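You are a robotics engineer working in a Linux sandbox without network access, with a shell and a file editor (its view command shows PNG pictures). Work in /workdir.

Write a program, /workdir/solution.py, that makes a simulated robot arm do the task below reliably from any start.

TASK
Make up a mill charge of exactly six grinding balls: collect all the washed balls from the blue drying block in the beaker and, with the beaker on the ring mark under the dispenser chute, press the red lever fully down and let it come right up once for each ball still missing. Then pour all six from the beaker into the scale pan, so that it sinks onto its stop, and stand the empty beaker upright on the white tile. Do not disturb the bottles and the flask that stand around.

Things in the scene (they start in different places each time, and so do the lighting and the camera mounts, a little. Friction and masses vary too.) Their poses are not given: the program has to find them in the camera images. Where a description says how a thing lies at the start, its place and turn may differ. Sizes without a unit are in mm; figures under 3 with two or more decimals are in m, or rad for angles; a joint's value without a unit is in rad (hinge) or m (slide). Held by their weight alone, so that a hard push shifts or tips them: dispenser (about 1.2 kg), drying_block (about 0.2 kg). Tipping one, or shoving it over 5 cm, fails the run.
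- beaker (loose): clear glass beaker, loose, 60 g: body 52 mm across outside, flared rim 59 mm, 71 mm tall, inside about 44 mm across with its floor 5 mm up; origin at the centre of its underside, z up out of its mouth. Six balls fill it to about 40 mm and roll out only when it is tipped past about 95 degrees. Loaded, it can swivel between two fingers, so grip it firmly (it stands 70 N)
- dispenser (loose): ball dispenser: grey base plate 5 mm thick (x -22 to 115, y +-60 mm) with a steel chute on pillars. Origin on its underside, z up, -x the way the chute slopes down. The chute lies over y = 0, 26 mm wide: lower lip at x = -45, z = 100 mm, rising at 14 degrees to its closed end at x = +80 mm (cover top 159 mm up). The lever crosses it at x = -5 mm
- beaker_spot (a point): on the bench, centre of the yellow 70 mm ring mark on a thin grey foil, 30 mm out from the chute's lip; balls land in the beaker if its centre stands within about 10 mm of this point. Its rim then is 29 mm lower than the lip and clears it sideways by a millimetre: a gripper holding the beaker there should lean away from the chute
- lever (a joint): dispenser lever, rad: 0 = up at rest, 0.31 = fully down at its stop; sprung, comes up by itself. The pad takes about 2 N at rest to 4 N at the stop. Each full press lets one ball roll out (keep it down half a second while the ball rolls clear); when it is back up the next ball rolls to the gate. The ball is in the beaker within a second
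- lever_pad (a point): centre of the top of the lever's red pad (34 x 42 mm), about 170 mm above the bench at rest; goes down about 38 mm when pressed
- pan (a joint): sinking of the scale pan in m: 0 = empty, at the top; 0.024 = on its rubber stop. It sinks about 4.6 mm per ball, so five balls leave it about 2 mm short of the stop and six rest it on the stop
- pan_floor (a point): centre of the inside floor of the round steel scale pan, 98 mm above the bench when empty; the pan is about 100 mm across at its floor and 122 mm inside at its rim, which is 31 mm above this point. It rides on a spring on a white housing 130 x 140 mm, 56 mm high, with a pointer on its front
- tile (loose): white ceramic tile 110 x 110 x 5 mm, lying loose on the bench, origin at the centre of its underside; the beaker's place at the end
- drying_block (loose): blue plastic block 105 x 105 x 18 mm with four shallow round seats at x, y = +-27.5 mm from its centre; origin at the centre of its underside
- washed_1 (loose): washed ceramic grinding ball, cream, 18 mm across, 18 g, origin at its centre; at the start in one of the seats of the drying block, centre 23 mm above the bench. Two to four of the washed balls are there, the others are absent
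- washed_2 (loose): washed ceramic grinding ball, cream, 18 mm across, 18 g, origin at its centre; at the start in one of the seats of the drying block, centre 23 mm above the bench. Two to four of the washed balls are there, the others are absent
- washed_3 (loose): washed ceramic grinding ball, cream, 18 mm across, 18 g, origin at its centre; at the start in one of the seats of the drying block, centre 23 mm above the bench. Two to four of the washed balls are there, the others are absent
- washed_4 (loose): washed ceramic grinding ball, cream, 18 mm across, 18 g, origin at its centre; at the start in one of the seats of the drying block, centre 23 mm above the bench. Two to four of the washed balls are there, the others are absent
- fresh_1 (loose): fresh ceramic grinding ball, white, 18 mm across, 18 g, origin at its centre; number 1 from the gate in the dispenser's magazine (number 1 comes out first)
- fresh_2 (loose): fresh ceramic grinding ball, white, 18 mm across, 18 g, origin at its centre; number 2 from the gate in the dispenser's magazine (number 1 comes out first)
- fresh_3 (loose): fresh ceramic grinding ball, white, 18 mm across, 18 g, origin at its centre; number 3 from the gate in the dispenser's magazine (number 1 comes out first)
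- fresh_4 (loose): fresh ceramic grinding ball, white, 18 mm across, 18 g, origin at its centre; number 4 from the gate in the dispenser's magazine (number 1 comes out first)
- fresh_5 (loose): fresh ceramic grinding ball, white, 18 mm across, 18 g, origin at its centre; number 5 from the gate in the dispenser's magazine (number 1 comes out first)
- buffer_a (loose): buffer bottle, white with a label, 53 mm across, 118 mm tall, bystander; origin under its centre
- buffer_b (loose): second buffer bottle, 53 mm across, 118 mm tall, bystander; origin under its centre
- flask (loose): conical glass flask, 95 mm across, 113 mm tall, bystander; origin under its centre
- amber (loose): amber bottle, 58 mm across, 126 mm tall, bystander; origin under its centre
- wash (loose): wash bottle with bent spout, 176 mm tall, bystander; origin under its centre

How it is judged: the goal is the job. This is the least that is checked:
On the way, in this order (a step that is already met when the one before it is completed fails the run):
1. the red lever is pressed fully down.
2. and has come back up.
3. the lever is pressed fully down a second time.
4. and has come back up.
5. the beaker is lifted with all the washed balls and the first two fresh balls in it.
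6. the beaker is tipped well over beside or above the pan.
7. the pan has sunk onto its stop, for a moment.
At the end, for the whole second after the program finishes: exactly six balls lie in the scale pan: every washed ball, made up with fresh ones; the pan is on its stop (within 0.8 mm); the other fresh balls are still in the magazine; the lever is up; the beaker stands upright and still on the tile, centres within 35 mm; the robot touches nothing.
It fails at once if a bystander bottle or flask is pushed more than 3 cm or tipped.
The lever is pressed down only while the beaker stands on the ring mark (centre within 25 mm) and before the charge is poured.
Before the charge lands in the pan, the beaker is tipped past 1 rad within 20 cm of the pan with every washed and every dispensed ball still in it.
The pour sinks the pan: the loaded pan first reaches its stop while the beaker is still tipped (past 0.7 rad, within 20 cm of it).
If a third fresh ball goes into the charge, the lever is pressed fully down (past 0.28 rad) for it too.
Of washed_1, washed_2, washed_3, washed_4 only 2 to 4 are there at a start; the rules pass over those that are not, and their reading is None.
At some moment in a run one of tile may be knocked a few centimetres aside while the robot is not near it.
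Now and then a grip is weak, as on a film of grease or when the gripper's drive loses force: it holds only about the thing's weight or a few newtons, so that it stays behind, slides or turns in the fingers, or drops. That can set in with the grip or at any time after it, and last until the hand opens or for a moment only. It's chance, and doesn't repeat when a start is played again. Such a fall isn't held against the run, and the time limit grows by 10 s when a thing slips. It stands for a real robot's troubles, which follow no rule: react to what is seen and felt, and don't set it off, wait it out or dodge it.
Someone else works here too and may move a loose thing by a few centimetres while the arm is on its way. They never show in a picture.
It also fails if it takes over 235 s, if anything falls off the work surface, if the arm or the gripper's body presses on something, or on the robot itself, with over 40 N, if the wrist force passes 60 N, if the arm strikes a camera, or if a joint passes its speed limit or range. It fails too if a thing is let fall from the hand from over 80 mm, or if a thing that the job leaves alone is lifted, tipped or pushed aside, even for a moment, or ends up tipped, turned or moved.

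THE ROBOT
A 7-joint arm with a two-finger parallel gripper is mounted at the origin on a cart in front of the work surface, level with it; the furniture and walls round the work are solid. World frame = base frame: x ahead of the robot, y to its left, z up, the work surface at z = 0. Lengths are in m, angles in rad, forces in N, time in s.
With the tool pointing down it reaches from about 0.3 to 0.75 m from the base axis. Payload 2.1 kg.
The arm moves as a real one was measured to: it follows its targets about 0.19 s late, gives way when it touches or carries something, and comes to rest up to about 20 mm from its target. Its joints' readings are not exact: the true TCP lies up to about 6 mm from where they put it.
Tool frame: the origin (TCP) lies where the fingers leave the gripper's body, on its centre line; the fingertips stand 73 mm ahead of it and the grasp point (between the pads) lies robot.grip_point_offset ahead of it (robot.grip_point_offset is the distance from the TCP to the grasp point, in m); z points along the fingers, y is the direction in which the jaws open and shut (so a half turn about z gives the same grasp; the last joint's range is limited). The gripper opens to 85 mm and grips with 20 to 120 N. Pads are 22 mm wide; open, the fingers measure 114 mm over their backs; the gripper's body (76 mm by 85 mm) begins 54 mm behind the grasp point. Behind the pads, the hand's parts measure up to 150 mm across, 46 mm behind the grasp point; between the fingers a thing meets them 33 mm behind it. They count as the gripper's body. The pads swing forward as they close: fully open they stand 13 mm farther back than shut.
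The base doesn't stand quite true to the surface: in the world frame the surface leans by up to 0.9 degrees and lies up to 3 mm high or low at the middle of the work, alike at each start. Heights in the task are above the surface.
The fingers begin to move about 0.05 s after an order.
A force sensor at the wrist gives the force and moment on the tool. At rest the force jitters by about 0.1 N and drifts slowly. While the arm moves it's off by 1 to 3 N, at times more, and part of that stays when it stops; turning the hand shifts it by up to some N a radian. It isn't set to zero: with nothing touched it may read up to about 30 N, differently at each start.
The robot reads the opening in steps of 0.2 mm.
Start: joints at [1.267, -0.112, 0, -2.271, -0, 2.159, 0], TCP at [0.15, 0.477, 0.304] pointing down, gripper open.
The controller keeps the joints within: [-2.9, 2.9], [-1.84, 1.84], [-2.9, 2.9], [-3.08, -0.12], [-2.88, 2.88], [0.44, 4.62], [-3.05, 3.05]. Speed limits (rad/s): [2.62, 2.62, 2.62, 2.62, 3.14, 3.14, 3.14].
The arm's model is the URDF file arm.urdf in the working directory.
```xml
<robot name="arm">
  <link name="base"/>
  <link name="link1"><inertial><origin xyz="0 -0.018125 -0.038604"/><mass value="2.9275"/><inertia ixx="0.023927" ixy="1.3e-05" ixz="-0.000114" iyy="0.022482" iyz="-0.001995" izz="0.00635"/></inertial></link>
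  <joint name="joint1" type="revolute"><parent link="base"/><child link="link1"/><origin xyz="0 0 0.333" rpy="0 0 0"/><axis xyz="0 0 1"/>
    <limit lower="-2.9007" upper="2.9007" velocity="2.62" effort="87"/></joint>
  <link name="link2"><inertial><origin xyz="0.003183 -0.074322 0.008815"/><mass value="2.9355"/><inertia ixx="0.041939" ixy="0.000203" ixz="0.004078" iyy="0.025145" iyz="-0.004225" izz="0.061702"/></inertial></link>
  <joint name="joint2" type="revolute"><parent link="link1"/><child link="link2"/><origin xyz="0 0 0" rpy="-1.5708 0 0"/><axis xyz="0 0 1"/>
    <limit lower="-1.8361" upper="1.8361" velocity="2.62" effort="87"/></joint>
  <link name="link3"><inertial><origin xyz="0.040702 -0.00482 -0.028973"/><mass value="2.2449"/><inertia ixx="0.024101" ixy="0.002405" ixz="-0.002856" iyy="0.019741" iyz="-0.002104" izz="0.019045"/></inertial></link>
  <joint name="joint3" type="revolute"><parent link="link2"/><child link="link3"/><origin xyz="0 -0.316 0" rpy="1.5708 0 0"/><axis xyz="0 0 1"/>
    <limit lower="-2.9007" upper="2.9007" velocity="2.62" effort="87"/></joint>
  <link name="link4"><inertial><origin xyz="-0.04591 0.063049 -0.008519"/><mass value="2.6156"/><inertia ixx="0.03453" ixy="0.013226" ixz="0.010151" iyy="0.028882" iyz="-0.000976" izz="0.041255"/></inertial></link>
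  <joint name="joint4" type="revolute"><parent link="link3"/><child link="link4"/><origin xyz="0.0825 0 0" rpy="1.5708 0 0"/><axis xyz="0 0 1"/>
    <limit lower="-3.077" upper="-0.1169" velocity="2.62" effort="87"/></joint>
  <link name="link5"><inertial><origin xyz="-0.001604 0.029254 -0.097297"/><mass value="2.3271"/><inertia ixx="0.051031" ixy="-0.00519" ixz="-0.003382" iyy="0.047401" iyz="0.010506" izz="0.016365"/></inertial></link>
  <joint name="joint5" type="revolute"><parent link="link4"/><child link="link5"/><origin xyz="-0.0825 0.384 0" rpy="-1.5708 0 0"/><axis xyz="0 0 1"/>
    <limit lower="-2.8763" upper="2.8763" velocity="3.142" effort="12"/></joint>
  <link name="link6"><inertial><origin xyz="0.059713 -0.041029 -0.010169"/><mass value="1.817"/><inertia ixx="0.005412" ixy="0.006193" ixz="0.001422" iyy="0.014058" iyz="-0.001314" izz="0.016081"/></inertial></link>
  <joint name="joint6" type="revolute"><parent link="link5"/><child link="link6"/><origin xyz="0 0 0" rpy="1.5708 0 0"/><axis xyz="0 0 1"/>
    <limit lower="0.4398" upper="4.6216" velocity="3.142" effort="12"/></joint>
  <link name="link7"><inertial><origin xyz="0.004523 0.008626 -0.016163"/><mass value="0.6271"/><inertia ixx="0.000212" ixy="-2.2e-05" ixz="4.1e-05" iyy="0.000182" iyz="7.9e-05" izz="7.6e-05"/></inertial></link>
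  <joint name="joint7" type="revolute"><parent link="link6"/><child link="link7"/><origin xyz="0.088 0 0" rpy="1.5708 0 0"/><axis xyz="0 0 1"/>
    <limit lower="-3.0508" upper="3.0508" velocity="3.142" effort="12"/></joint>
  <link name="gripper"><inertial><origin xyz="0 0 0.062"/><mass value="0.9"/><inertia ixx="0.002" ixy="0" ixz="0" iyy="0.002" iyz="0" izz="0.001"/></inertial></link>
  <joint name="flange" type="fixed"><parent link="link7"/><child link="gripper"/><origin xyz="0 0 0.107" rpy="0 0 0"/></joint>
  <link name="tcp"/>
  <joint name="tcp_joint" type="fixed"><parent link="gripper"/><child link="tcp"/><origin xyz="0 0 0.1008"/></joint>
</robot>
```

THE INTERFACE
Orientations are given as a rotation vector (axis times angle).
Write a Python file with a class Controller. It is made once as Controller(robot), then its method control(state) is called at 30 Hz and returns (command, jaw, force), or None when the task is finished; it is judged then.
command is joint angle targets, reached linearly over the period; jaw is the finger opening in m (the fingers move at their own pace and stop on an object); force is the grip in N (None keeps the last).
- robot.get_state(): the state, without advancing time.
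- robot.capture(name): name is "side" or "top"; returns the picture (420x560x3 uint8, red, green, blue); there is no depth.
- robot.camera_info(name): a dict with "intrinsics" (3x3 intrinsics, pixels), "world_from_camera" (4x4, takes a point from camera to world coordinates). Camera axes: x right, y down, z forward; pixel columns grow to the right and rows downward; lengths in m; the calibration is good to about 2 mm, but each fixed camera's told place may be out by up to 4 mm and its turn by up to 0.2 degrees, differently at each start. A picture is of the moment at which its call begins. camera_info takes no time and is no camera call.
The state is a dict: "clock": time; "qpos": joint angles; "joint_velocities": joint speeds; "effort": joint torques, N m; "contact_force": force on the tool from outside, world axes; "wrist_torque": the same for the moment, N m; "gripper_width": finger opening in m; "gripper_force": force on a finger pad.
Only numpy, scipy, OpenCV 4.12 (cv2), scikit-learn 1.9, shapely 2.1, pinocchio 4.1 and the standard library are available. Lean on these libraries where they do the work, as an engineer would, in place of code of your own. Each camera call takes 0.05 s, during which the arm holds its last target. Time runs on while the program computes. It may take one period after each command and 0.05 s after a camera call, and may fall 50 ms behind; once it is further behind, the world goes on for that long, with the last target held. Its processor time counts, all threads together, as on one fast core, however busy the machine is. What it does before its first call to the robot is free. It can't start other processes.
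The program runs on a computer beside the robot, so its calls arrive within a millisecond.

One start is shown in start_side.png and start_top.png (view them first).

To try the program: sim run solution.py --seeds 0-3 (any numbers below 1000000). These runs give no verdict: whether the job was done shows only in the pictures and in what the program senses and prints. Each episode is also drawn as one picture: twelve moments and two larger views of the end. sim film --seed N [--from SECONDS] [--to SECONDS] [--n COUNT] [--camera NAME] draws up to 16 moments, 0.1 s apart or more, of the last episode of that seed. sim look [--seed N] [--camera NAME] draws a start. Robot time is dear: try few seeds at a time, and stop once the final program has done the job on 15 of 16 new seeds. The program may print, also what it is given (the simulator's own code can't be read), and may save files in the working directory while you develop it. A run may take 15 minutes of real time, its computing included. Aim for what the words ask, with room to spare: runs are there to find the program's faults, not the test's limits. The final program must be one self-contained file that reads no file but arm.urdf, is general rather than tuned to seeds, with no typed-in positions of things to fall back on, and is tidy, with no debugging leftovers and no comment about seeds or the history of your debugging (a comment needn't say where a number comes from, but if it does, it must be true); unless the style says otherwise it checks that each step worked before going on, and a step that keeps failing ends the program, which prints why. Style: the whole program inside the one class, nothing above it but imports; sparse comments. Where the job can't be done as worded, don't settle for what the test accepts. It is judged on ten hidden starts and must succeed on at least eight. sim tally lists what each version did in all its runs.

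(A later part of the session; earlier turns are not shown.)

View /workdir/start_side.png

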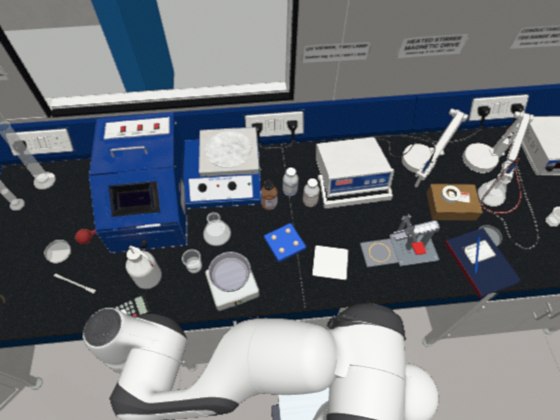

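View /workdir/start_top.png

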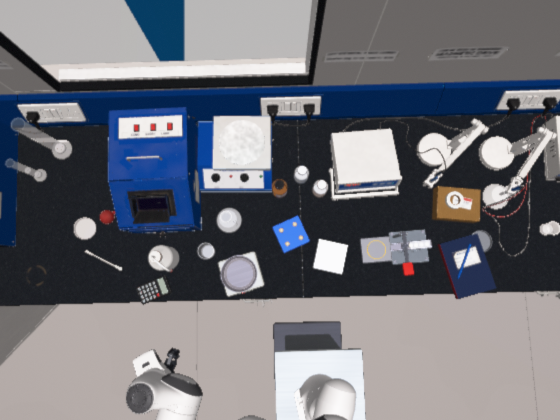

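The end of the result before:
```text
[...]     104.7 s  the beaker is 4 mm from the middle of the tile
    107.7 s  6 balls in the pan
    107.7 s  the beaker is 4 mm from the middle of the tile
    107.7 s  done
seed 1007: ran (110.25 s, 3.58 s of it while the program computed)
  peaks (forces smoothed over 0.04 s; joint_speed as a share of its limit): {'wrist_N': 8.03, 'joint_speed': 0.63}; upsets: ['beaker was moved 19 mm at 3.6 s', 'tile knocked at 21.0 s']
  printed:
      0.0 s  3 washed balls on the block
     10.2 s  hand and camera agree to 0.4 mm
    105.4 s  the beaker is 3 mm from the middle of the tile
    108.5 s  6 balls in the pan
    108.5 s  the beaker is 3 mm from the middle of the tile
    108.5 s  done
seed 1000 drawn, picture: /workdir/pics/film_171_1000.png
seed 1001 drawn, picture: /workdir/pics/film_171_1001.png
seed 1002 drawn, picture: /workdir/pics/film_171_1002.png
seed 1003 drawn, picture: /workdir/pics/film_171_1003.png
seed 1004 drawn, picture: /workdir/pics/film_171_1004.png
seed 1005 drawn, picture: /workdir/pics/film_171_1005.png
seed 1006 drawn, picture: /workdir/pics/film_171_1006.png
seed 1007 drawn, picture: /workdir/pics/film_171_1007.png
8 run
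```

```bash
cd /workdir && ls pics | tail -20; sim tally | tail -20; wc -l solution.py
```

View /workdir/pics/film_171_1004.png

```text
look_21.png
look_22.png
look_23.png
look_24.png
look_25.png
look_26.png
look_27.png
look_28.png
look_29.png
look_3.png
look_30.png
look_31.png
look_32.png
look_4.png
look_5.png
look_6.png
look_7.png
look_8.png
look_9.png
part_0_2.png
versions 1-5: 53 runs
version 6, e4.py: 3 runs, on seeds 2-3,8; peak wrist force 4 N, highest fall 0 mm, largest shift of a thing to be left alone 0 mm
version 7, dev.py: 1 runs, on seeds 2; peak wrist force 4 N, highest fall 0 mm, largest shift of a thing to be left alone 0 mm
version 8, e5.py: 1 runs, on seeds 9; peak wrist force 8 N, highest fall 0 mm, largest shift of a thing to be left alone 0 mm
version 9, dev.py: 1 runs, on seeds 2; peak wrist force 9 N, highest fall 62 mm, largest shift of a thing to be left alone 6 mm
version 10, dev.py: 4 runs, on seeds 3-6; peak wrist force 35 N, highest fall 62 mm, largest shift of a thing to be left alone 25 mm
version 11, dev.py: 4 runs, on seeds 6,24,28,37; peak wrist force 9 N, highest fall 64 mm, largest shift of a thing to be left alone 44 mm
version 12, f1.py: 2 runs, on seeds 0-1; peak wrist force 7 N, highest fall 664 mm, largest shift of a thing to be left alone 0 mm
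version 13, f1.py: 2 runs, on seeds 1,11; peak wrist force 11 N, highest fall 79 mm, largest shift of a thing to be left alone 2 mm
version 14, dev.py: 8 runs, on seeds 100-107; peak wrist force 8 N, highest fall 62 mm, largest shift of a thing to be left alone 22 mm
version 15, dev.py: 4 runs, on seeds 102-103,108-109; peak wrist force 9 N, highest fall 58 mm, largest shift of a thing to be left alone 2 mm
version 16, probe.py: 80 runs, on seeds 300-379; peak wrist force 0 N, highest fall 0 mm, largest shift of a thing to be left alone 0 mm
version 17, solution.py as it stands: 8 runs, on seeds 1000-1007; peak wrist force 9 N, highest fall 63 mm, largest shift of a thing to be left alone 33 mm
1097 solution.py
```

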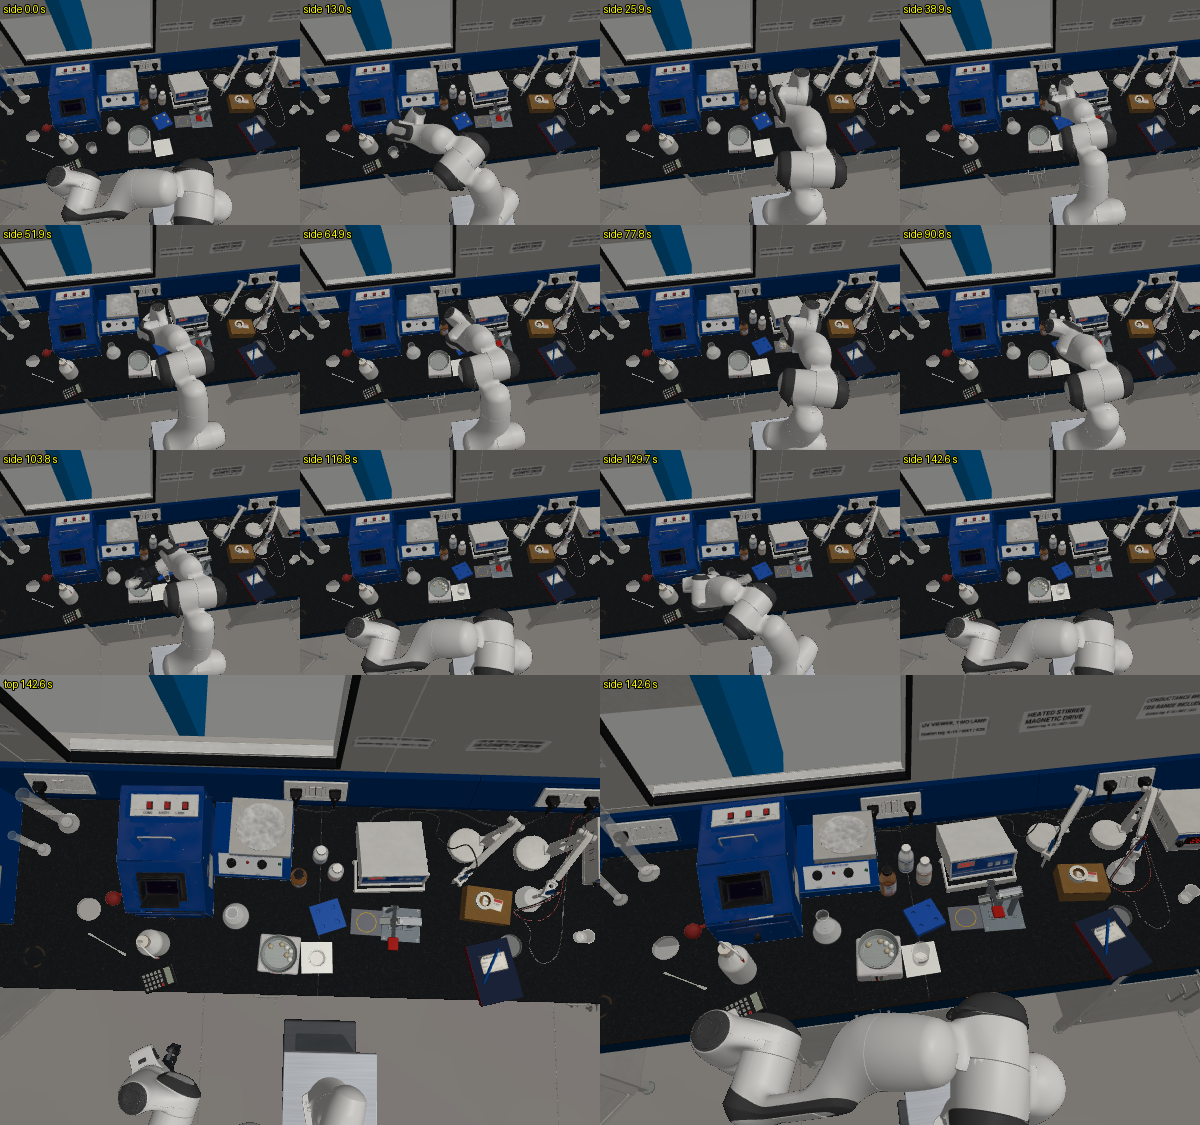

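```bash
cd /workdir && sim film --seed 1004 --from 101 --to 119 --n 16 --camera top; cat solution.py
```

```text
picture: /workdir/pics/part_1_1004.png
import cv2
import numpy as np
import pinocchio as pin
import shapely
from scipy import ndimage, optimize, signal, spatial


class Controller:
    """Makes up a six-ball mill charge. Steps are generators that yield once per control period.

    A hand pose is (x, y, z of the grasp point, yaw, lean): the fingers point `lean` off the
    vertical towards the heading `yaw`. A thing's pose is (x, y, yaw) on the bench.
    """

    DT = 1 / 30
    # Servo model, fitted to the arm's logged torques.
    DELAY = 3
    JOINT_K = np.diag([40., 30, 50, 25, 35, 25, 10])
    JOINT_D = np.diag([4., 6, 5, 5, 3, 2, 1])
    HAND_K = np.diag([400., 400, 400, 15, 15, 15])
    HAND_D = np.diag([37., 37, 37, 2, 2, 2])
    FRICTION = np.array([.75, 1., .66, .8, .72, .76, .45])

    WORKSPACE = ((.35, .80), (-.55, .70))
    LAST_REPOUR = 195
    TIP = .019
    RING = (-.075, 0., 0.)
    PAD = (-.011, -.0775, .170)
    HALF_SIDE = {'block': .0525, 'tile': .055}
    THICKNESS = {'block': .018, 'tile': .005}
    MIN_MATCH = {'block': .35, 'tile': .3, 'dispenser': .25, 'beaker': .25, 'pan': .3}
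    # Spheres (x, y, z, radius) covering the arm, by joint, and the hand, from the grasp point.
    ARM = {2: [(0, -.1, 0, .08), (0, 0, .06, .08), (0, 0, -.06, .08)],
           3: [(0, 0, -.04, .075), (0, 0, -.13, .075), (.05, .04, 0, .075)],
           4: [(0, 0, .05, .075), (0, 0, -.05, .075)],
           5: [(0, 0, -.32, .075), (0, 0, -.24, .07), (0, .05, -.16, .06), (0, .08, -.08, .055),
               (0, .075, 0, .06), (0, 0, 0, .06)],
           6: [(.05, 0, 0, .05)]}
    HAND = [(0, 0, -.09, .044), (0, 0, -.13, .044), (0, 0, -.18, .048), (.04, .04, -.185, .036),
            (0, 0, -.235, .052), (0, 0, -.29, .052)]

    def __init__(self, robot):
        cv2.setNumThreads(1)
        self.model = pin.buildModelFromUrdf('arm.urdf')
        self.data = self.model.createData()
        self.tcp = self.model.getFrameId('tcp')
        self.flange = self.model.getFrameId('flange')
        self.shapes = self.make_shapes()
        self.robot = robot
        self.reach = robot.grip_point_offset
        self.cameras = {}
        for name in ('top', 'side'):
            info = robot.camera_info(name)
            self.cameras[name] = info['intrinsics'] @ np.linalg.inv(info['world_from_camera'])[:3]
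        self.state = robot.get_state()
        self.q = self.state['qpos'].copy()
        self.joints = self.q
        self.pose = np.r_[self.hand(self.q)[0], self.q[0] - self.q[6], 0]
        self.home = self.pose
        self.trail = [self.q] * (self.DELAY + 1)
        self.zero = np.zeros(7)
        self.load = np.zeros(7)
        self.touching = False
        self.jaw, self.force = .04, 40
        self.bench = 0.
        self.grip, self.lying, self.clutter = None, False, None
        self.blocked, self.missed = [], []
        self.images, self.things, self.unslid = {}, {}, {}
        self.script = self.job()

    def control(self, state):
        self.state = state
        self.joints = state['qpos'] + self.zero
        try:
            next(self.script)
        except StopIteration:
            return None
        except RuntimeError as why:
            self.say(f'giving up: {why}')
            return None
        return self.servo() - self.zero, self.jaw, self.force

    def say(self, text):
        print(f'{self.state["clock"]:5.1f} s  {text}')

    # ---- the job

    def job(self):
        self.survey()
        washed = len(self.seated_balls())
        self.say(f'{washed} washed balls on the block')
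        if not 2 <= washed <= 4:
            raise RuntimeError('expected two to four washed balls')
        yield from self.calibrate()
        yield from self.retry(self.seat_beaker, 'the beaker does not stay on the ring mark')
        yield from self.collect()
        for _ in range(6 - washed):
            yield from self.retry(self.press_lever, 'the lever cannot be pressed to its stop')
        yield from self.retry(self.deliver, 'six balls are not seen in the pan')
        self.say('done')

    def retry(self, step, complaint):
        for _ in range(6):
            try:
                if (yield from step()):
                    return
            except InterruptedError:
                yield from self.recover()
        raise RuntimeError(complaint)

    def calibrate(self):
        """Shows the pads to the top camera and solves for its offset and the joints' zeros."""
        rows, seen = [], []
        for name in ('beaker', 'block', 'tile', 'dispenser'):
            if len(seen) >= 4:
                break
            spots = self.grid(self.things[name], .15, .02)
            spots[:, 2] = .25
            glare = ndimage.maximum_filter(np.nan_to_num(self.channel('top', 'grey'), nan=255), 21)
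            cost = self.sample('top', glare, spots).clip(90) / 200 + np.linalg.norm(spots[:, :2] - self.things[name][:2], axis=1)
            spots = spots[np.argsort(cost)[:30]]
            side = np.sign(self.pose[4]) or 1
            views = self.choose([[np.r_[p, np.arctan2(p[1], p[0]) - np.pi / 2, lean] for lean in (1.05 * side, -1.05 * side)]
                                 for p in spots], costs=np.sort(cost)[:30] / 10)
            for view in views:
                yield from self.go(view, spin=1.9)
                yield from self.wait(.2)
                shift, match = self.see_pads()
                if match > .4:
                    point, R = self.hand(self.joints)
                    J = pin.computeFrameJacobian(self.model, self.data, self.joints, self.tcp, pin.LOCAL_WORLD_ALIGNED)
                    ray = point - self.eye('top')
                    flatten = np.c_[np.eye(2), -ray[:2] / ray[2]]
                    rows.append(np.c_[flatten @ (J[:3] - pin.skew(self.reach * R[:, 2]) @ J[3:]), np.eye(2)])
                    seen.append(shift)
        if len(seen) < 3:
            raise RuntimeError('the finger pads are not seen by the top camera')
        spread = np.r_[.004, .004, .004, .004, .02, .008, .004, .004, .004]
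        A, b = np.vstack(rows), np.hstack(seen)
        x = spread * optimize.least_squares(lambda x: np.r_[(A @ (x * spread) - b) / .0007, x], np.zeros(9), loss='soft_l1').x
        self.say(f'hand and camera agree to {1e3 * np.abs(A @ x - b).max():.1f} mm')
        for name in self.cameras:
            self.shift_camera(name, -x[7:])
        for pose in self.things.values():
            pose[:2] -= x[7:]
        self.clutter = spatial.cKDTree(self.clutter.data - np.r_[x[7:], 0])
        for share in np.linspace(0, 1, 8):
            self.zero = share * x[:7]
            yield

    def clear_ring(self):
        """Slides the block or the tile just far enough aside if it lies on the ring mark."""
        yield from self.find('block', 'tile')
        for name in ('tile', 'block'):
            for room in (.031, .027, .024):
                if self.outline(name).distance(shapely.Point(self.ring())) > room:
                    break
                yield from self.slide(name)
        if self.spot_error() > .0065:
            raise RuntimeError('the ring mark cannot be cleared')

    def slide(self, name):
        self.jaw, self.force = 0., 100
        height = self.bench + self.THICKNESS[name] + self.TIP
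        here = self.things[name]
        start = self.unslid.setdefault(name, here[:2].copy())
        # The block must not be shoved over 50 mm.
        distances = np.linspace(.006, .042 if name == 'block' else .09, 13)
        goals = [start + r * np.array([np.cos(a), np.sin(a)]) for r in distances for a in np.arange(0, 6.28, .13)]
        others = shapely.union_all([self.outline(n) for n in self.things if n != name])
        costs = []
        for goal in goals:
            square = self.outline(name, np.r_[goal, here[2]])
            near = self.clutter.query(np.c_[square.exterior.coords, np.full(5, .02)])[0].min()
            costs.append(5 * max(0, .036 - square.distance(shapely.Point(self.ring()))) + np.linalg.norm(goal - here[:2])
                         + 5 * square.buffer(.003).intersection(others).area + 10 * max(0, .015 - near))
        goal = goals[np.argmin(costs)]
        if np.linalg.norm(goal - here[:2]) < .003:
            return
        options = self.stances(np.r_[here[:2], height], self.headings(self.ring()), [0, .15])
        press, = self.choose([[p] for p in options], ignore=[name])
        yield from self.go(press + [0, 0, .025, 0, 0])
        if not (yield from self.touch(.035)):
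            raise RuntimeError(f'the {name} is not felt where it is seen')
        self.touching = True
        yield from self.move(self.pose - [0, 0, .002, 0, 0], speed=.02)
        stop = np.r_[goal, self.pose[2:]]
        ahead = (stop - self.pose) / np.linalg.norm(stop - self.pose)
        yield from self.move(stop + .01 * ahead, speed=.025, until=lambda: (stop[:2] - self.hand(self.joints)[0][:2]) @ ahead[:2] < .002)
        self.touching = False
        yield from self.move(np.r_[self.hand(self.joints)[0], self.pose[3:]] + [0, 0, .04, 0, 0], speed=.1)
        self.things[name][:2] = goal
        yield from self.find(name, clear=True)
        self.say(f'slid the {name} {1e3 * np.linalg.norm(self.things[name][:2] - start):.0f} mm off the ring mark')

    def seat_beaker(self):
        yield from self.clear_ring()
        if not (yield from self.take_beaker(.55, .36, .75, .22)):
            return False
        if np.linalg.norm(self.pose[:2] - self.ring()) < .03:
            yield from self.lift_beaker(.012)
        else:
            yield from self.lift_beaker(.06)
            yield from self.approach(lambda: self.ring_stance() + self.away(.012, .05), 'dispenser', speed=.28)
            for name in ('block', 'tile'):
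                self.track(name)
            if self.spot_error() > .0065:
                self.say('the ring mark is covered')
                yield from self.put_aside()
                return False
            goal = self.ring_stance()
            yield from self.go(goal + self.away(.012, .05))
            yield from self.move(goal + self.away(.01, .035), goal + self.away(.003, .022), speed=.06)
        yield from self.set_down(self.ring_stance())
        yield from self.find('beaker', 'dispenser')
        return self.on_ring()

    def on_ring(self):
        error = np.linalg.norm(self.things['beaker'][:2] - self.ring())
        self.say(f'the beaker is {1e3 * error:.0f} mm from the middle of the ring')
        return error < .0075 and not self.lying

    def collect(self):
        """Puts every ball that lies on the block or about the bench into the beaker."""
        if self.lying:
            yield from self.retry(self.stand_up, 'the beaker cannot be stood up')
        balls = yield from self.loose_balls()
        failures = 0
        while balls:
            if failures > 4:
                raise RuntimeError('the loose balls cannot be got into the beaker')
            balls.sort(key=lambda p: -np.linalg.norm(p[:2] - self.pose[:2]))
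            moved = (yield from self.take_ball(balls.pop())) and (yield from self.drop_ball())
            if not moved:
                yield from self.overview()
            if not moved or not balls:
                balls = yield from self.loose_balls()
                failures += bool(balls)

    def take_ball(self, ball):
        self.jaw, self.force = .038, 30
        yield from self.step_aside(ball + self.circle(.018, 0, 8), near=True)
        self.snap()
        found = self.spot_balls(self.grid(ball * [1, 1, 0], .012, .001), ball[2], 12)
        if not found:
            self.say('the ball is no longer where it was')
            return False
        # Seated, the ball's centre is 5 mm above the block; loose, 9 mm above what it lies on.
        seated = np.isclose(ball[2], self.seats()[0, 2])
        centre = found[0] + [0, 0, self.bench]
        options = self.stances(centre, np.arange(0, 6.28, np.pi / 12), [0] if seated else [0, .5])
        costs = [.02 * abs(p[4]) for p in options]
        grasp, = self.choose([[self.hold_ball(p)] for p in options], costs, ignore=['block'])
        yield from self.go(grasp + [0, 0, .026, 0, 0])
        yield from self.settle(.002)
        if not (yield from self.move(grasp + [0, 0, .007, 0, 0], speed=.05, until=self.pushed(5))):
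            yield from self.touch(.022)
        level = self.hand(self.joints)[0][2]
        held = abs(level - grasp[2]) < .009
        if held:
            if seated:
                self.bench = level - self.TIP + .0013 - self.THICKNESS['block']
            yield from self.move(np.r_[self.pose[:2], level + (.003 if seated or grasp[4] else .005), self.pose[3:]], speed=.03)
            held = yield from self.close(.012, .021)
        if not held:
            self.say('missed the ball')
            self.missed.append(ball)
            self.jaw = .038
            yield from self.wait(.3)
        start = self.pose
        yield from self.move(start + [0, 0, .007, 0, 0], speed=.02, until=lambda: held and self.weak())
        if held and self.weak():
            self.say('the grip on the ball gave way')
            yield from self.move(start, speed=.02)
            held, self.jaw = False, .038
            yield from self.wait(.3)
        yield from self.move(self.pose + [0, 0, .035, 0, 0], speed=.15)
        return held

    def hold_ball(self, pose):
        """The hand pose that has a ball between its fingertips at the given pose."""
        return pose - np.r_[.0155 * self.turn(pose)[:, 2], 0, 0]

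    def drop_ball(self):
        def release():
            at = self.things['beaker'][:2]
            options = self.stances(np.r_[at, self.floor(at) + .081], self.headings(at), [.55])
            return self.choose([[self.hold_ball(p)] for p in options], ignore=['beaker'])[0]

        def lost():
            return self.state['gripper_width'] < .01

        if not lost():
            yield from self.approach(lambda: self.back(release(), .038, .022), 'beaker', speed=.2, until=lost)
        if not lost():
            goal = release()
            yield from self.go(self.back(goal, .005, .014), until=lost, direct=.05)
            yield from self.move(goal, speed=.05, until=lost)
            yield from self.settle(.002)
        held = not lost()
        if not held:
            self.say('the ball slipped out')
        self.jaw = .026
        yield from self.wait(.4)
        yield from self.move(self.back(self.pose, .02 * held, .04), speed=.2)
        return held

    def press_lever(self):
        self.jaw, self.force = 0., 100
        yield from self.approach(lambda: self.lever_stance() + [0, 0, .02, 0, 0], 'dispenser', 'beaker')
        if not self.on_ring():
            yield from self.retry(self.seat_beaker, 'the beaker does not stay on the ring mark')
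            return False
        top = self.lever_stance()
        yaw = self.things['dispenser'][2]

        def along(depth):
            # The lever swings square to the sloping chute, and its pad bulges outwards on the way.
< truncated lines 320-830 >
...    return mask

    def overview(self):
        if np.abs(self.pose - self.home).max() > .01:
            yield from self.go(self.home)
        yield from self.find(*self.things)

    def find(self, *names, clear=False):
        """Updates where things are, moving the arm out of the view if it must."""
        missing = names
        if not clear:
            yield from self.wait(.15)
            self.snap()
            missing = [name for name in names if not self.track(name)]
        if missing:
            points = [self.place(self.things[name], 1.15 * part[2][-1]) for name in missing for part in self.shapes[name]]
            yield from self.step_aside(np.vstack(points))
            self.snap()
            missing = [name for name in missing if not self.track(name)]
        if missing:
            yield from self.go(self.home)
            yield from self.wait(.5)
            self.snap()
            for name in missing:
                self.locate(name)

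    def locate(self, name, cameras=None):
        pose, match = self.search(name, cameras)
        if name == 'beaker':
            on_tile = self.fit(self.shapes['beaker on white'], self.grid(self.things['tile'] * [1, 1, 0], .024, .003), ['top'])
            pose, match = max([(pose, match), on_tile], key=lambda r: r[1])
            self.lying = match < .28
            if self.lying:
                pose, match = self.search('lying beaker')
                self.say('the beaker is not seen standing')
        if match < self.MIN_MATCH[name]:
            raise RuntimeError(f'the {name} is not found')
        self.things[name] = pose

    def step_aside(self, points, near=False):
        """Moves to a pose close by from which the top camera sees the points."""
        def hides(q):
            return self.sample('top', self.arm_mask('top', q).astype(np.float32), points).max() > 0

        if hides(self.joints) or (near and np.linalg.norm(points.mean(0)[:2] - self.pose[:2]) > .2):
            centre = points.mean(0)[:2]
            options = [np.r_[centre + r * np.array([np.cos(a), np.sin(a)]), z, self.pose[3], self.pose[4] * bool(self.grip)]
                       for r in (.07, .1, .13, .16, .2, .25, .3) for a in np.arange(0, 6.28, np.pi / 6) for z in (.14, .24)]
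            options.sort(key=lambda p: np.linalg.norm(p[:3] - self.pose[:3]) + np.linalg.norm(p[:2] - centre) + p[2] / 2)
            for pose in options:
                q = self.solve(pose) if pose[0] > self.WORKSPACE[0][0] else None
                if q is not None and not hides(q) and self.clearance([q], jaw=.08) > .025:
                    yield from self.go(pose)
                    break
        yield from self.wait(.15)

    def track(self, name):
        """Looks for a thing near its last place; a jump counts only if the thing is in full view."""
        last, shape, cameras = self.things[name], self.shapes[name], list(self.cameras)
        span = .084 if name == 'tile' else .048
        if name == 'beaker' and self.lying:
            shape = self.shapes['lying beaker']
        elif name == 'beaker' and self.on_tile(last):
            shape, cameras, span = self.shapes['beaker on white'], ['top'], .024
        share = max(self.visible(shape, last, camera) for camera in cameras)
        if share < .45:
            return False
        if name == 'beaker' and not self.lying:
            starts = self.grid(last, span, .003)
        else:
            starts = self.grid(last, span, .006, np.arange(-.48, .5, .08))
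        pose, match = self.fit(shape, starts, cameras)
        jumped = np.linalg.norm((pose - last)[:2]) > .006
        if match < self.MIN_MATCH[name] + .07 * jumped or (jumped and share < .75):
            return False
        self.things[name] = pose
        return True

    def search(self, name, cameras=None):
        """Looks for a thing anywhere in the workspace."""
        if name == 'beaker':
            starts = [self.free_spots(.004)]
        elif name == 'pan':
            spots, starts = self.free_spots(.005), []
            for _ in range(3):
                centre, _ = self.fit(self.shapes[name][:2], spots, ['top'])
                spots = spots[np.linalg.norm(spots - centre, axis=1) > .03]
                starts.append(self.grid(centre, .006, .003, np.arange(-1.6, 1.6, .08)))
        elif name == 'lying beaker':
            spots = self.free_spots(.006)
            spots = spots[~shapely.contains_xy(self.outline('tile') | self.outline('block'), spots[:, 0], spots[:, 1])]
            change = ndimage.uniform_filter(np.nan_to_num(self.channel('top', 'grey') - self.empty_bench).clip(0, 80), 13)
            centre = spots[np.argmax(self.sample('top', change, spots + [0, 0, .026]))]
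            starts = [self.grid(centre, .021, .003, half + np.arange(0, 3.14, .1)) for half in (0, np.pi)]
        elif name == 'dispenser':
            turns = np.c_[np.zeros((126, 2)), np.arange(-63, 63) * .05]
            turns[:, :2] = -self.place(turns, [self.PAD])[:, 0, :2]
            starts = [np.vstack([turns + g for g in self.grid(p, .003, .003)]) for p in self.blobs('red', 90, self.PAD[2], .011, .025)]
        else:
            colour = ('blue', 90) if name == 'block' else ('grey', 190)
            starts = [self.grid(p, .012, .004, np.arange(-.8, .8, .1)) for p in self.blobs(*colour, self.THICKNESS[name], .04, .075)]
        return max([self.fit(self.shapes[name], s, cameras) for s in starts], key=lambda r: r[1], default=(None, 0))

    def free_spots(self, step):
        (x0, x1), (y0, y1) = self.WORKSPACE
        spots = np.stack(np.meshgrid(np.arange(x0, x1, step), np.arange(y0, y1, step), 0.), -1).reshape(-1, 3)
        return spots if self.clutter is None else spots[self.clutter.query(spots, distance_upper_bound=.02)[0] > .012]

    def blobs(self, colour, level, z, least, most):
        """Centres of the patches of a colour whose inscribed circle has the given radius."""
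        (x0, x1), (y0, y1) = self.WORKSPACE
        cells = np.stack(np.meshgrid(np.arange(x0 - .08, x1, .003), np.arange(y0, y1, .003), z, indexing='ij'), -1)[:, :, 0]
        patches = ndimage.binary_fill_holes(self.sample('top', self.channel('top', colour), cells) > level)
        depth = .003 * ndimage.distance_transform_edt(patches)
        labels, n = ndimage.label((depth == ndimage.maximum_filter(depth, 15)) & (depth > least) & (depth < most), np.ones((3, 3)))
        return [cells[labels == i + 1].mean(0) * [1, 1, 0] for i in range(n)]

    def seats(self):
        return self.place(self.things['block'], [(x, y, .023) for x in (-.0275, .0275) for y in (-.0275, .0275)])

    def seated_balls(self):
        return [p for p in self.seats() if self.sample('top', self.channel('top', 'blue'), p + self.circle(.003, 0, 6)).mean() < 40]

    def loose_balls(self):
        yield from self.find('block', clear=True)
        if self.stray_balls():
            yield from self.overview()
        # A glint that has twice not been felt between the fingers is no ball.
        strays = [p for p in self.stray_balls() if sum(np.linalg.norm(p - m) < .004 for m in self.missed) < 2]
        for ball in strays:
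            ball[2] += self.THICKNESS['block'] * self.outline('block').contains(shapely.Point(ball[:2]))
            self.say(f'a stray ball lies at {np.round(ball[:2], 3)}')
        return self.seated_balls() + strays

    def stray_balls(self):
        """Balls that have newly appeared on the bench."""
        spots = self.free_spots(.002)
        change = np.abs(self.channel('top', 'grey') - self.empty_bench)
        spots = spots[self.sample('top', change, spots + [0, 0, .009]) > 15]
        known = [self.silhouette(name).buffer(.004) for name in ('pan', 'dispenser', 'beaker')]
        known += [shapely.MultiPoint(points).buffer(.012) for points in (self.seats()[:, :2], self.outline('tile').exterior.coords)]
        balls = self.spot_balls(spots[~shapely.contains_xy(shapely.union_all(known), spots[:, 0], spots[:, 1])], .009, 27)
        grey = self.channel('top', 'grey')
        rings = [[self.sample('top', grey, ball + self.circle(r, 0, 12)) for r in (.002, .005, .013)] for ball in balls]
        return [ball for ball, (core, inner, outer) in zip(balls, rings) if inner.min() > .4 * core.mean() + .6 * outer.min()]

    def silhouette(self, name):
        """The piece of bench that a thing hides from the top camera."""
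        points, eye = self.place(self.things[name], self.solid(name)), self.eye('top')
        points = eye + (points - eye) * eye[2] / (eye[2] - points[:, 2:])
        return (shapely.MultiPoint(points[:, :2]) | self.outline(name)).convex_hull

    def spot_balls(self, spots, z, contrast):
        """The spots, best first, where the top camera sees a small round highlight."""
        red = self.images['top'][..., 0]
        core, edge = (self.sample('top', red, self.place(spots, self.circle(r, z, 12))) for r in (.002, .009))
        shine = np.nan_to_num(core.mean(1) - np.quantile(edge, .75, axis=1)) * (core.mean(1) > edge.max(1) + contrast - 20)
        found = []
        while shine.max(initial=0) > contrast:
            best = spots[np.argmax(shine)]
            found.append(np.r_[best[:2], z])
            shine[np.linalg.norm(spots - best, axis=1) < .013] = 0
        return found

    def see_pads(self):
        """How far from their expected place the top camera sees the pads' bright upper edges."""
        point, R = self.hand(self.joints)
        image = self.robot.capture('top').astype(np.float32)

        def marks(across, along):
            y = self.state['gripper_width'] / 2 + .0035 + across
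            return point + np.array([(np.sign(R[2, 0]) * .011, s * y, z - .004) for s in (-1, 1) for z in along]) @ R.T

        length = np.linspace(-.014, .014, 5)
        shape = [('grey', 100, [marks(0, length), marks(s * .006, length)]) for s in (-1, 1)]
        shape += [('grey', 100, [marks(0, [s * .016]), marks(0, [s * .022])]) for s in (-1, 1)]
        scene, self.images = self.images, {'top': image}
        shift, match = self.fit(shape, self.grid(np.zeros(3), .018, .001), ['top'])
        self.images = scene
        return shift[:2], match

    # ---- fitting shapes to pictures

    def make_shapes(self):
        """Each part is (colour, contrast, [bright points, darker points beside them, ...])."""
        def edge(colour, contrast, *box):
            return colour, contrast, [self.box(*box, -.003), self.box(*box, .003)]

        def flank(grow):
            taper = (-.03, .0235), (-.02, .024), (.02, .026), (.032, .029)
            return np.array([(x, side * (half + grow), .026) for x, half in taper for side in (-1, 1)])

        ring = [self.circle(r, 0) + self.RING for r in (.034, .027, .041)]
        x, y, z = self.PAD
        circle = self.circle
        return {'block': [edge('blue', 120, -.0525, .0525, -.0525, .0525, .018)],
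                'tile': [edge('grey', 160, -.055, .055, -.055, .055, .005)],
                'dispenser': [edge('red', 150, x - .017, x + .017, y - .021, y + .021, z),
                              edge('grey', 80, -.022, .115, -.06, .06, .005), ('yellow', 40, ring)],
                'pan': [('grey', 30, [circle(.046, .098), circle(.055, .113)]), ('grey', 30, [circle(.065, .129), circle(.057, .129)]),
                        edge('grey', 120, -.065, .065, -.07, .07, .056)],
                'beaker': [('grey', 40, [circle(.0275, .071), circle(.0335, .071)]),
                           ('grey', 40, [circle(.0275, .071), circle(.0215, .071)]),
                           ('grey', 80, [circle(.020, .004), circle(.028, .004)])],
                'beaker on white': [('grey', 6, [circle(r, .04), circle(.025, .04)]) for r in (.018, .033)],
                'lying beaker': [('grey', 80, [flank(-.003), flank(.003)]), edge('grey', 80, -.0355, .0355, -.026, .026, .026)]}

    def fit(self, shape, starts, cameras=None):
        """The best-matching pose near the starts, and its mean contrast where it is in view."""
        cameras = cameras or list(self.cameras)
        parts = [(camera, self.channel(camera, colour), contrast, np.vstack(points), len(points))
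                 for camera in cameras for colour, contrast, points in shape]

        def match(poses):
            total = weight = 0
            for camera, image, contrast, points, n in parts:
                values = self.sample(camera, image, self.place(poses, points)).reshape(len(poses), n, -1)
                steps = np.tanh((values[:, 0] - values[:, 1:].max(1)) / contrast)
                total, weight = total + np.nan_to_num(steps).mean(1), weight + np.isfinite(steps).mean(1)
            return total / np.maximum(weight, .45 * len(parts))

        turns = np.ptp(starts[:, 2]) > 0
        poses = starts
        for step in (.002, .001, .0005):
            poses = self.grid(poses[np.argmax(match(poses))], 2 * step, step, np.arange(-2, 3) * step * 12 if turns else (0,))
        scores = match(poses)
        return poses[np.argmax(scores)], scores.max()

    def visible(self, shape, pose, camera):
        points = self.place(pose, np.vstack([part[2][-1] for part in shape]))
        return np.isfinite(self.sample(camera, self.images[camera][..., 0], points)).mean()

    def channel(self, camera, colour):
        weights = {'grey': (1 / 3, 1 / 3, 1 / 3), 'blue': (-1, 0, 1), 'red': (1, -.5, -.5), 'yellow': (.5, .5, -1)}[colour]
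        return self.images[camera] @ np.float32(weights)

    def project(self, camera, points):
        u = points @ self.cameras[camera][:, :3].T + self.cameras[camera][:, 3]
        return u[..., :2] / u[..., 2:]

    def sample(self, camera, image, points):
        u = self.project(camera, points)
        return ndimage.map_coordinates(image, [u[..., 1], u[..., 0]], order=1, mode='nearest')

    def eye(self, camera):
        return -np.linalg.solve(self.cameras[camera][:, :3], self.cameras[camera][:, 3])

    def shift_camera(self, camera, shift):
        self.cameras[camera][:, 3] -= self.cameras[camera][:, :2] @ shift

    def place(self, pose, points):
        points = np.asarray(points)
        c, s = np.cos(pose[..., 2:]), np.sin(pose[..., 2:])
        x = pose[..., 0:1] + c * points[:, 0] - s * points[:, 1]
        y = pose[..., 1:2] + s * points[:, 0] + c * points[:, 1]
        return np.stack([x, y, np.broadcast_to(points[:, 2], x.shape)], -1)

    def grid(self, centre, span, step, yaws=(0,)):
        a = np.arange(-span, span + step / 2, step)
        return np.stack(np.meshgrid(a, a, yaws), -1).reshape(-1, 3) + centre

    def circle(self, radius, z, n=24):
        a = np.arange(n) * 2 * np.pi / n
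        return np.c_[radius * np.cos(a), radius * np.sin(a), np.full(n, z)]

    def box(self, x0, x1, y0, y1, z, grow=0., n=8):
        x, y, one = np.linspace(x0, x1, n + 2)[1:-1], np.linspace(y0, y1, n + 2)[1:-1], np.ones(n)
        return np.c_[np.r_[x, x, one * (x0 - grow), one * (x1 + grow)],
                     np.r_[one * (y0 - grow), one * (y1 + grow), y, y], np.full(4 * n, z)]
```

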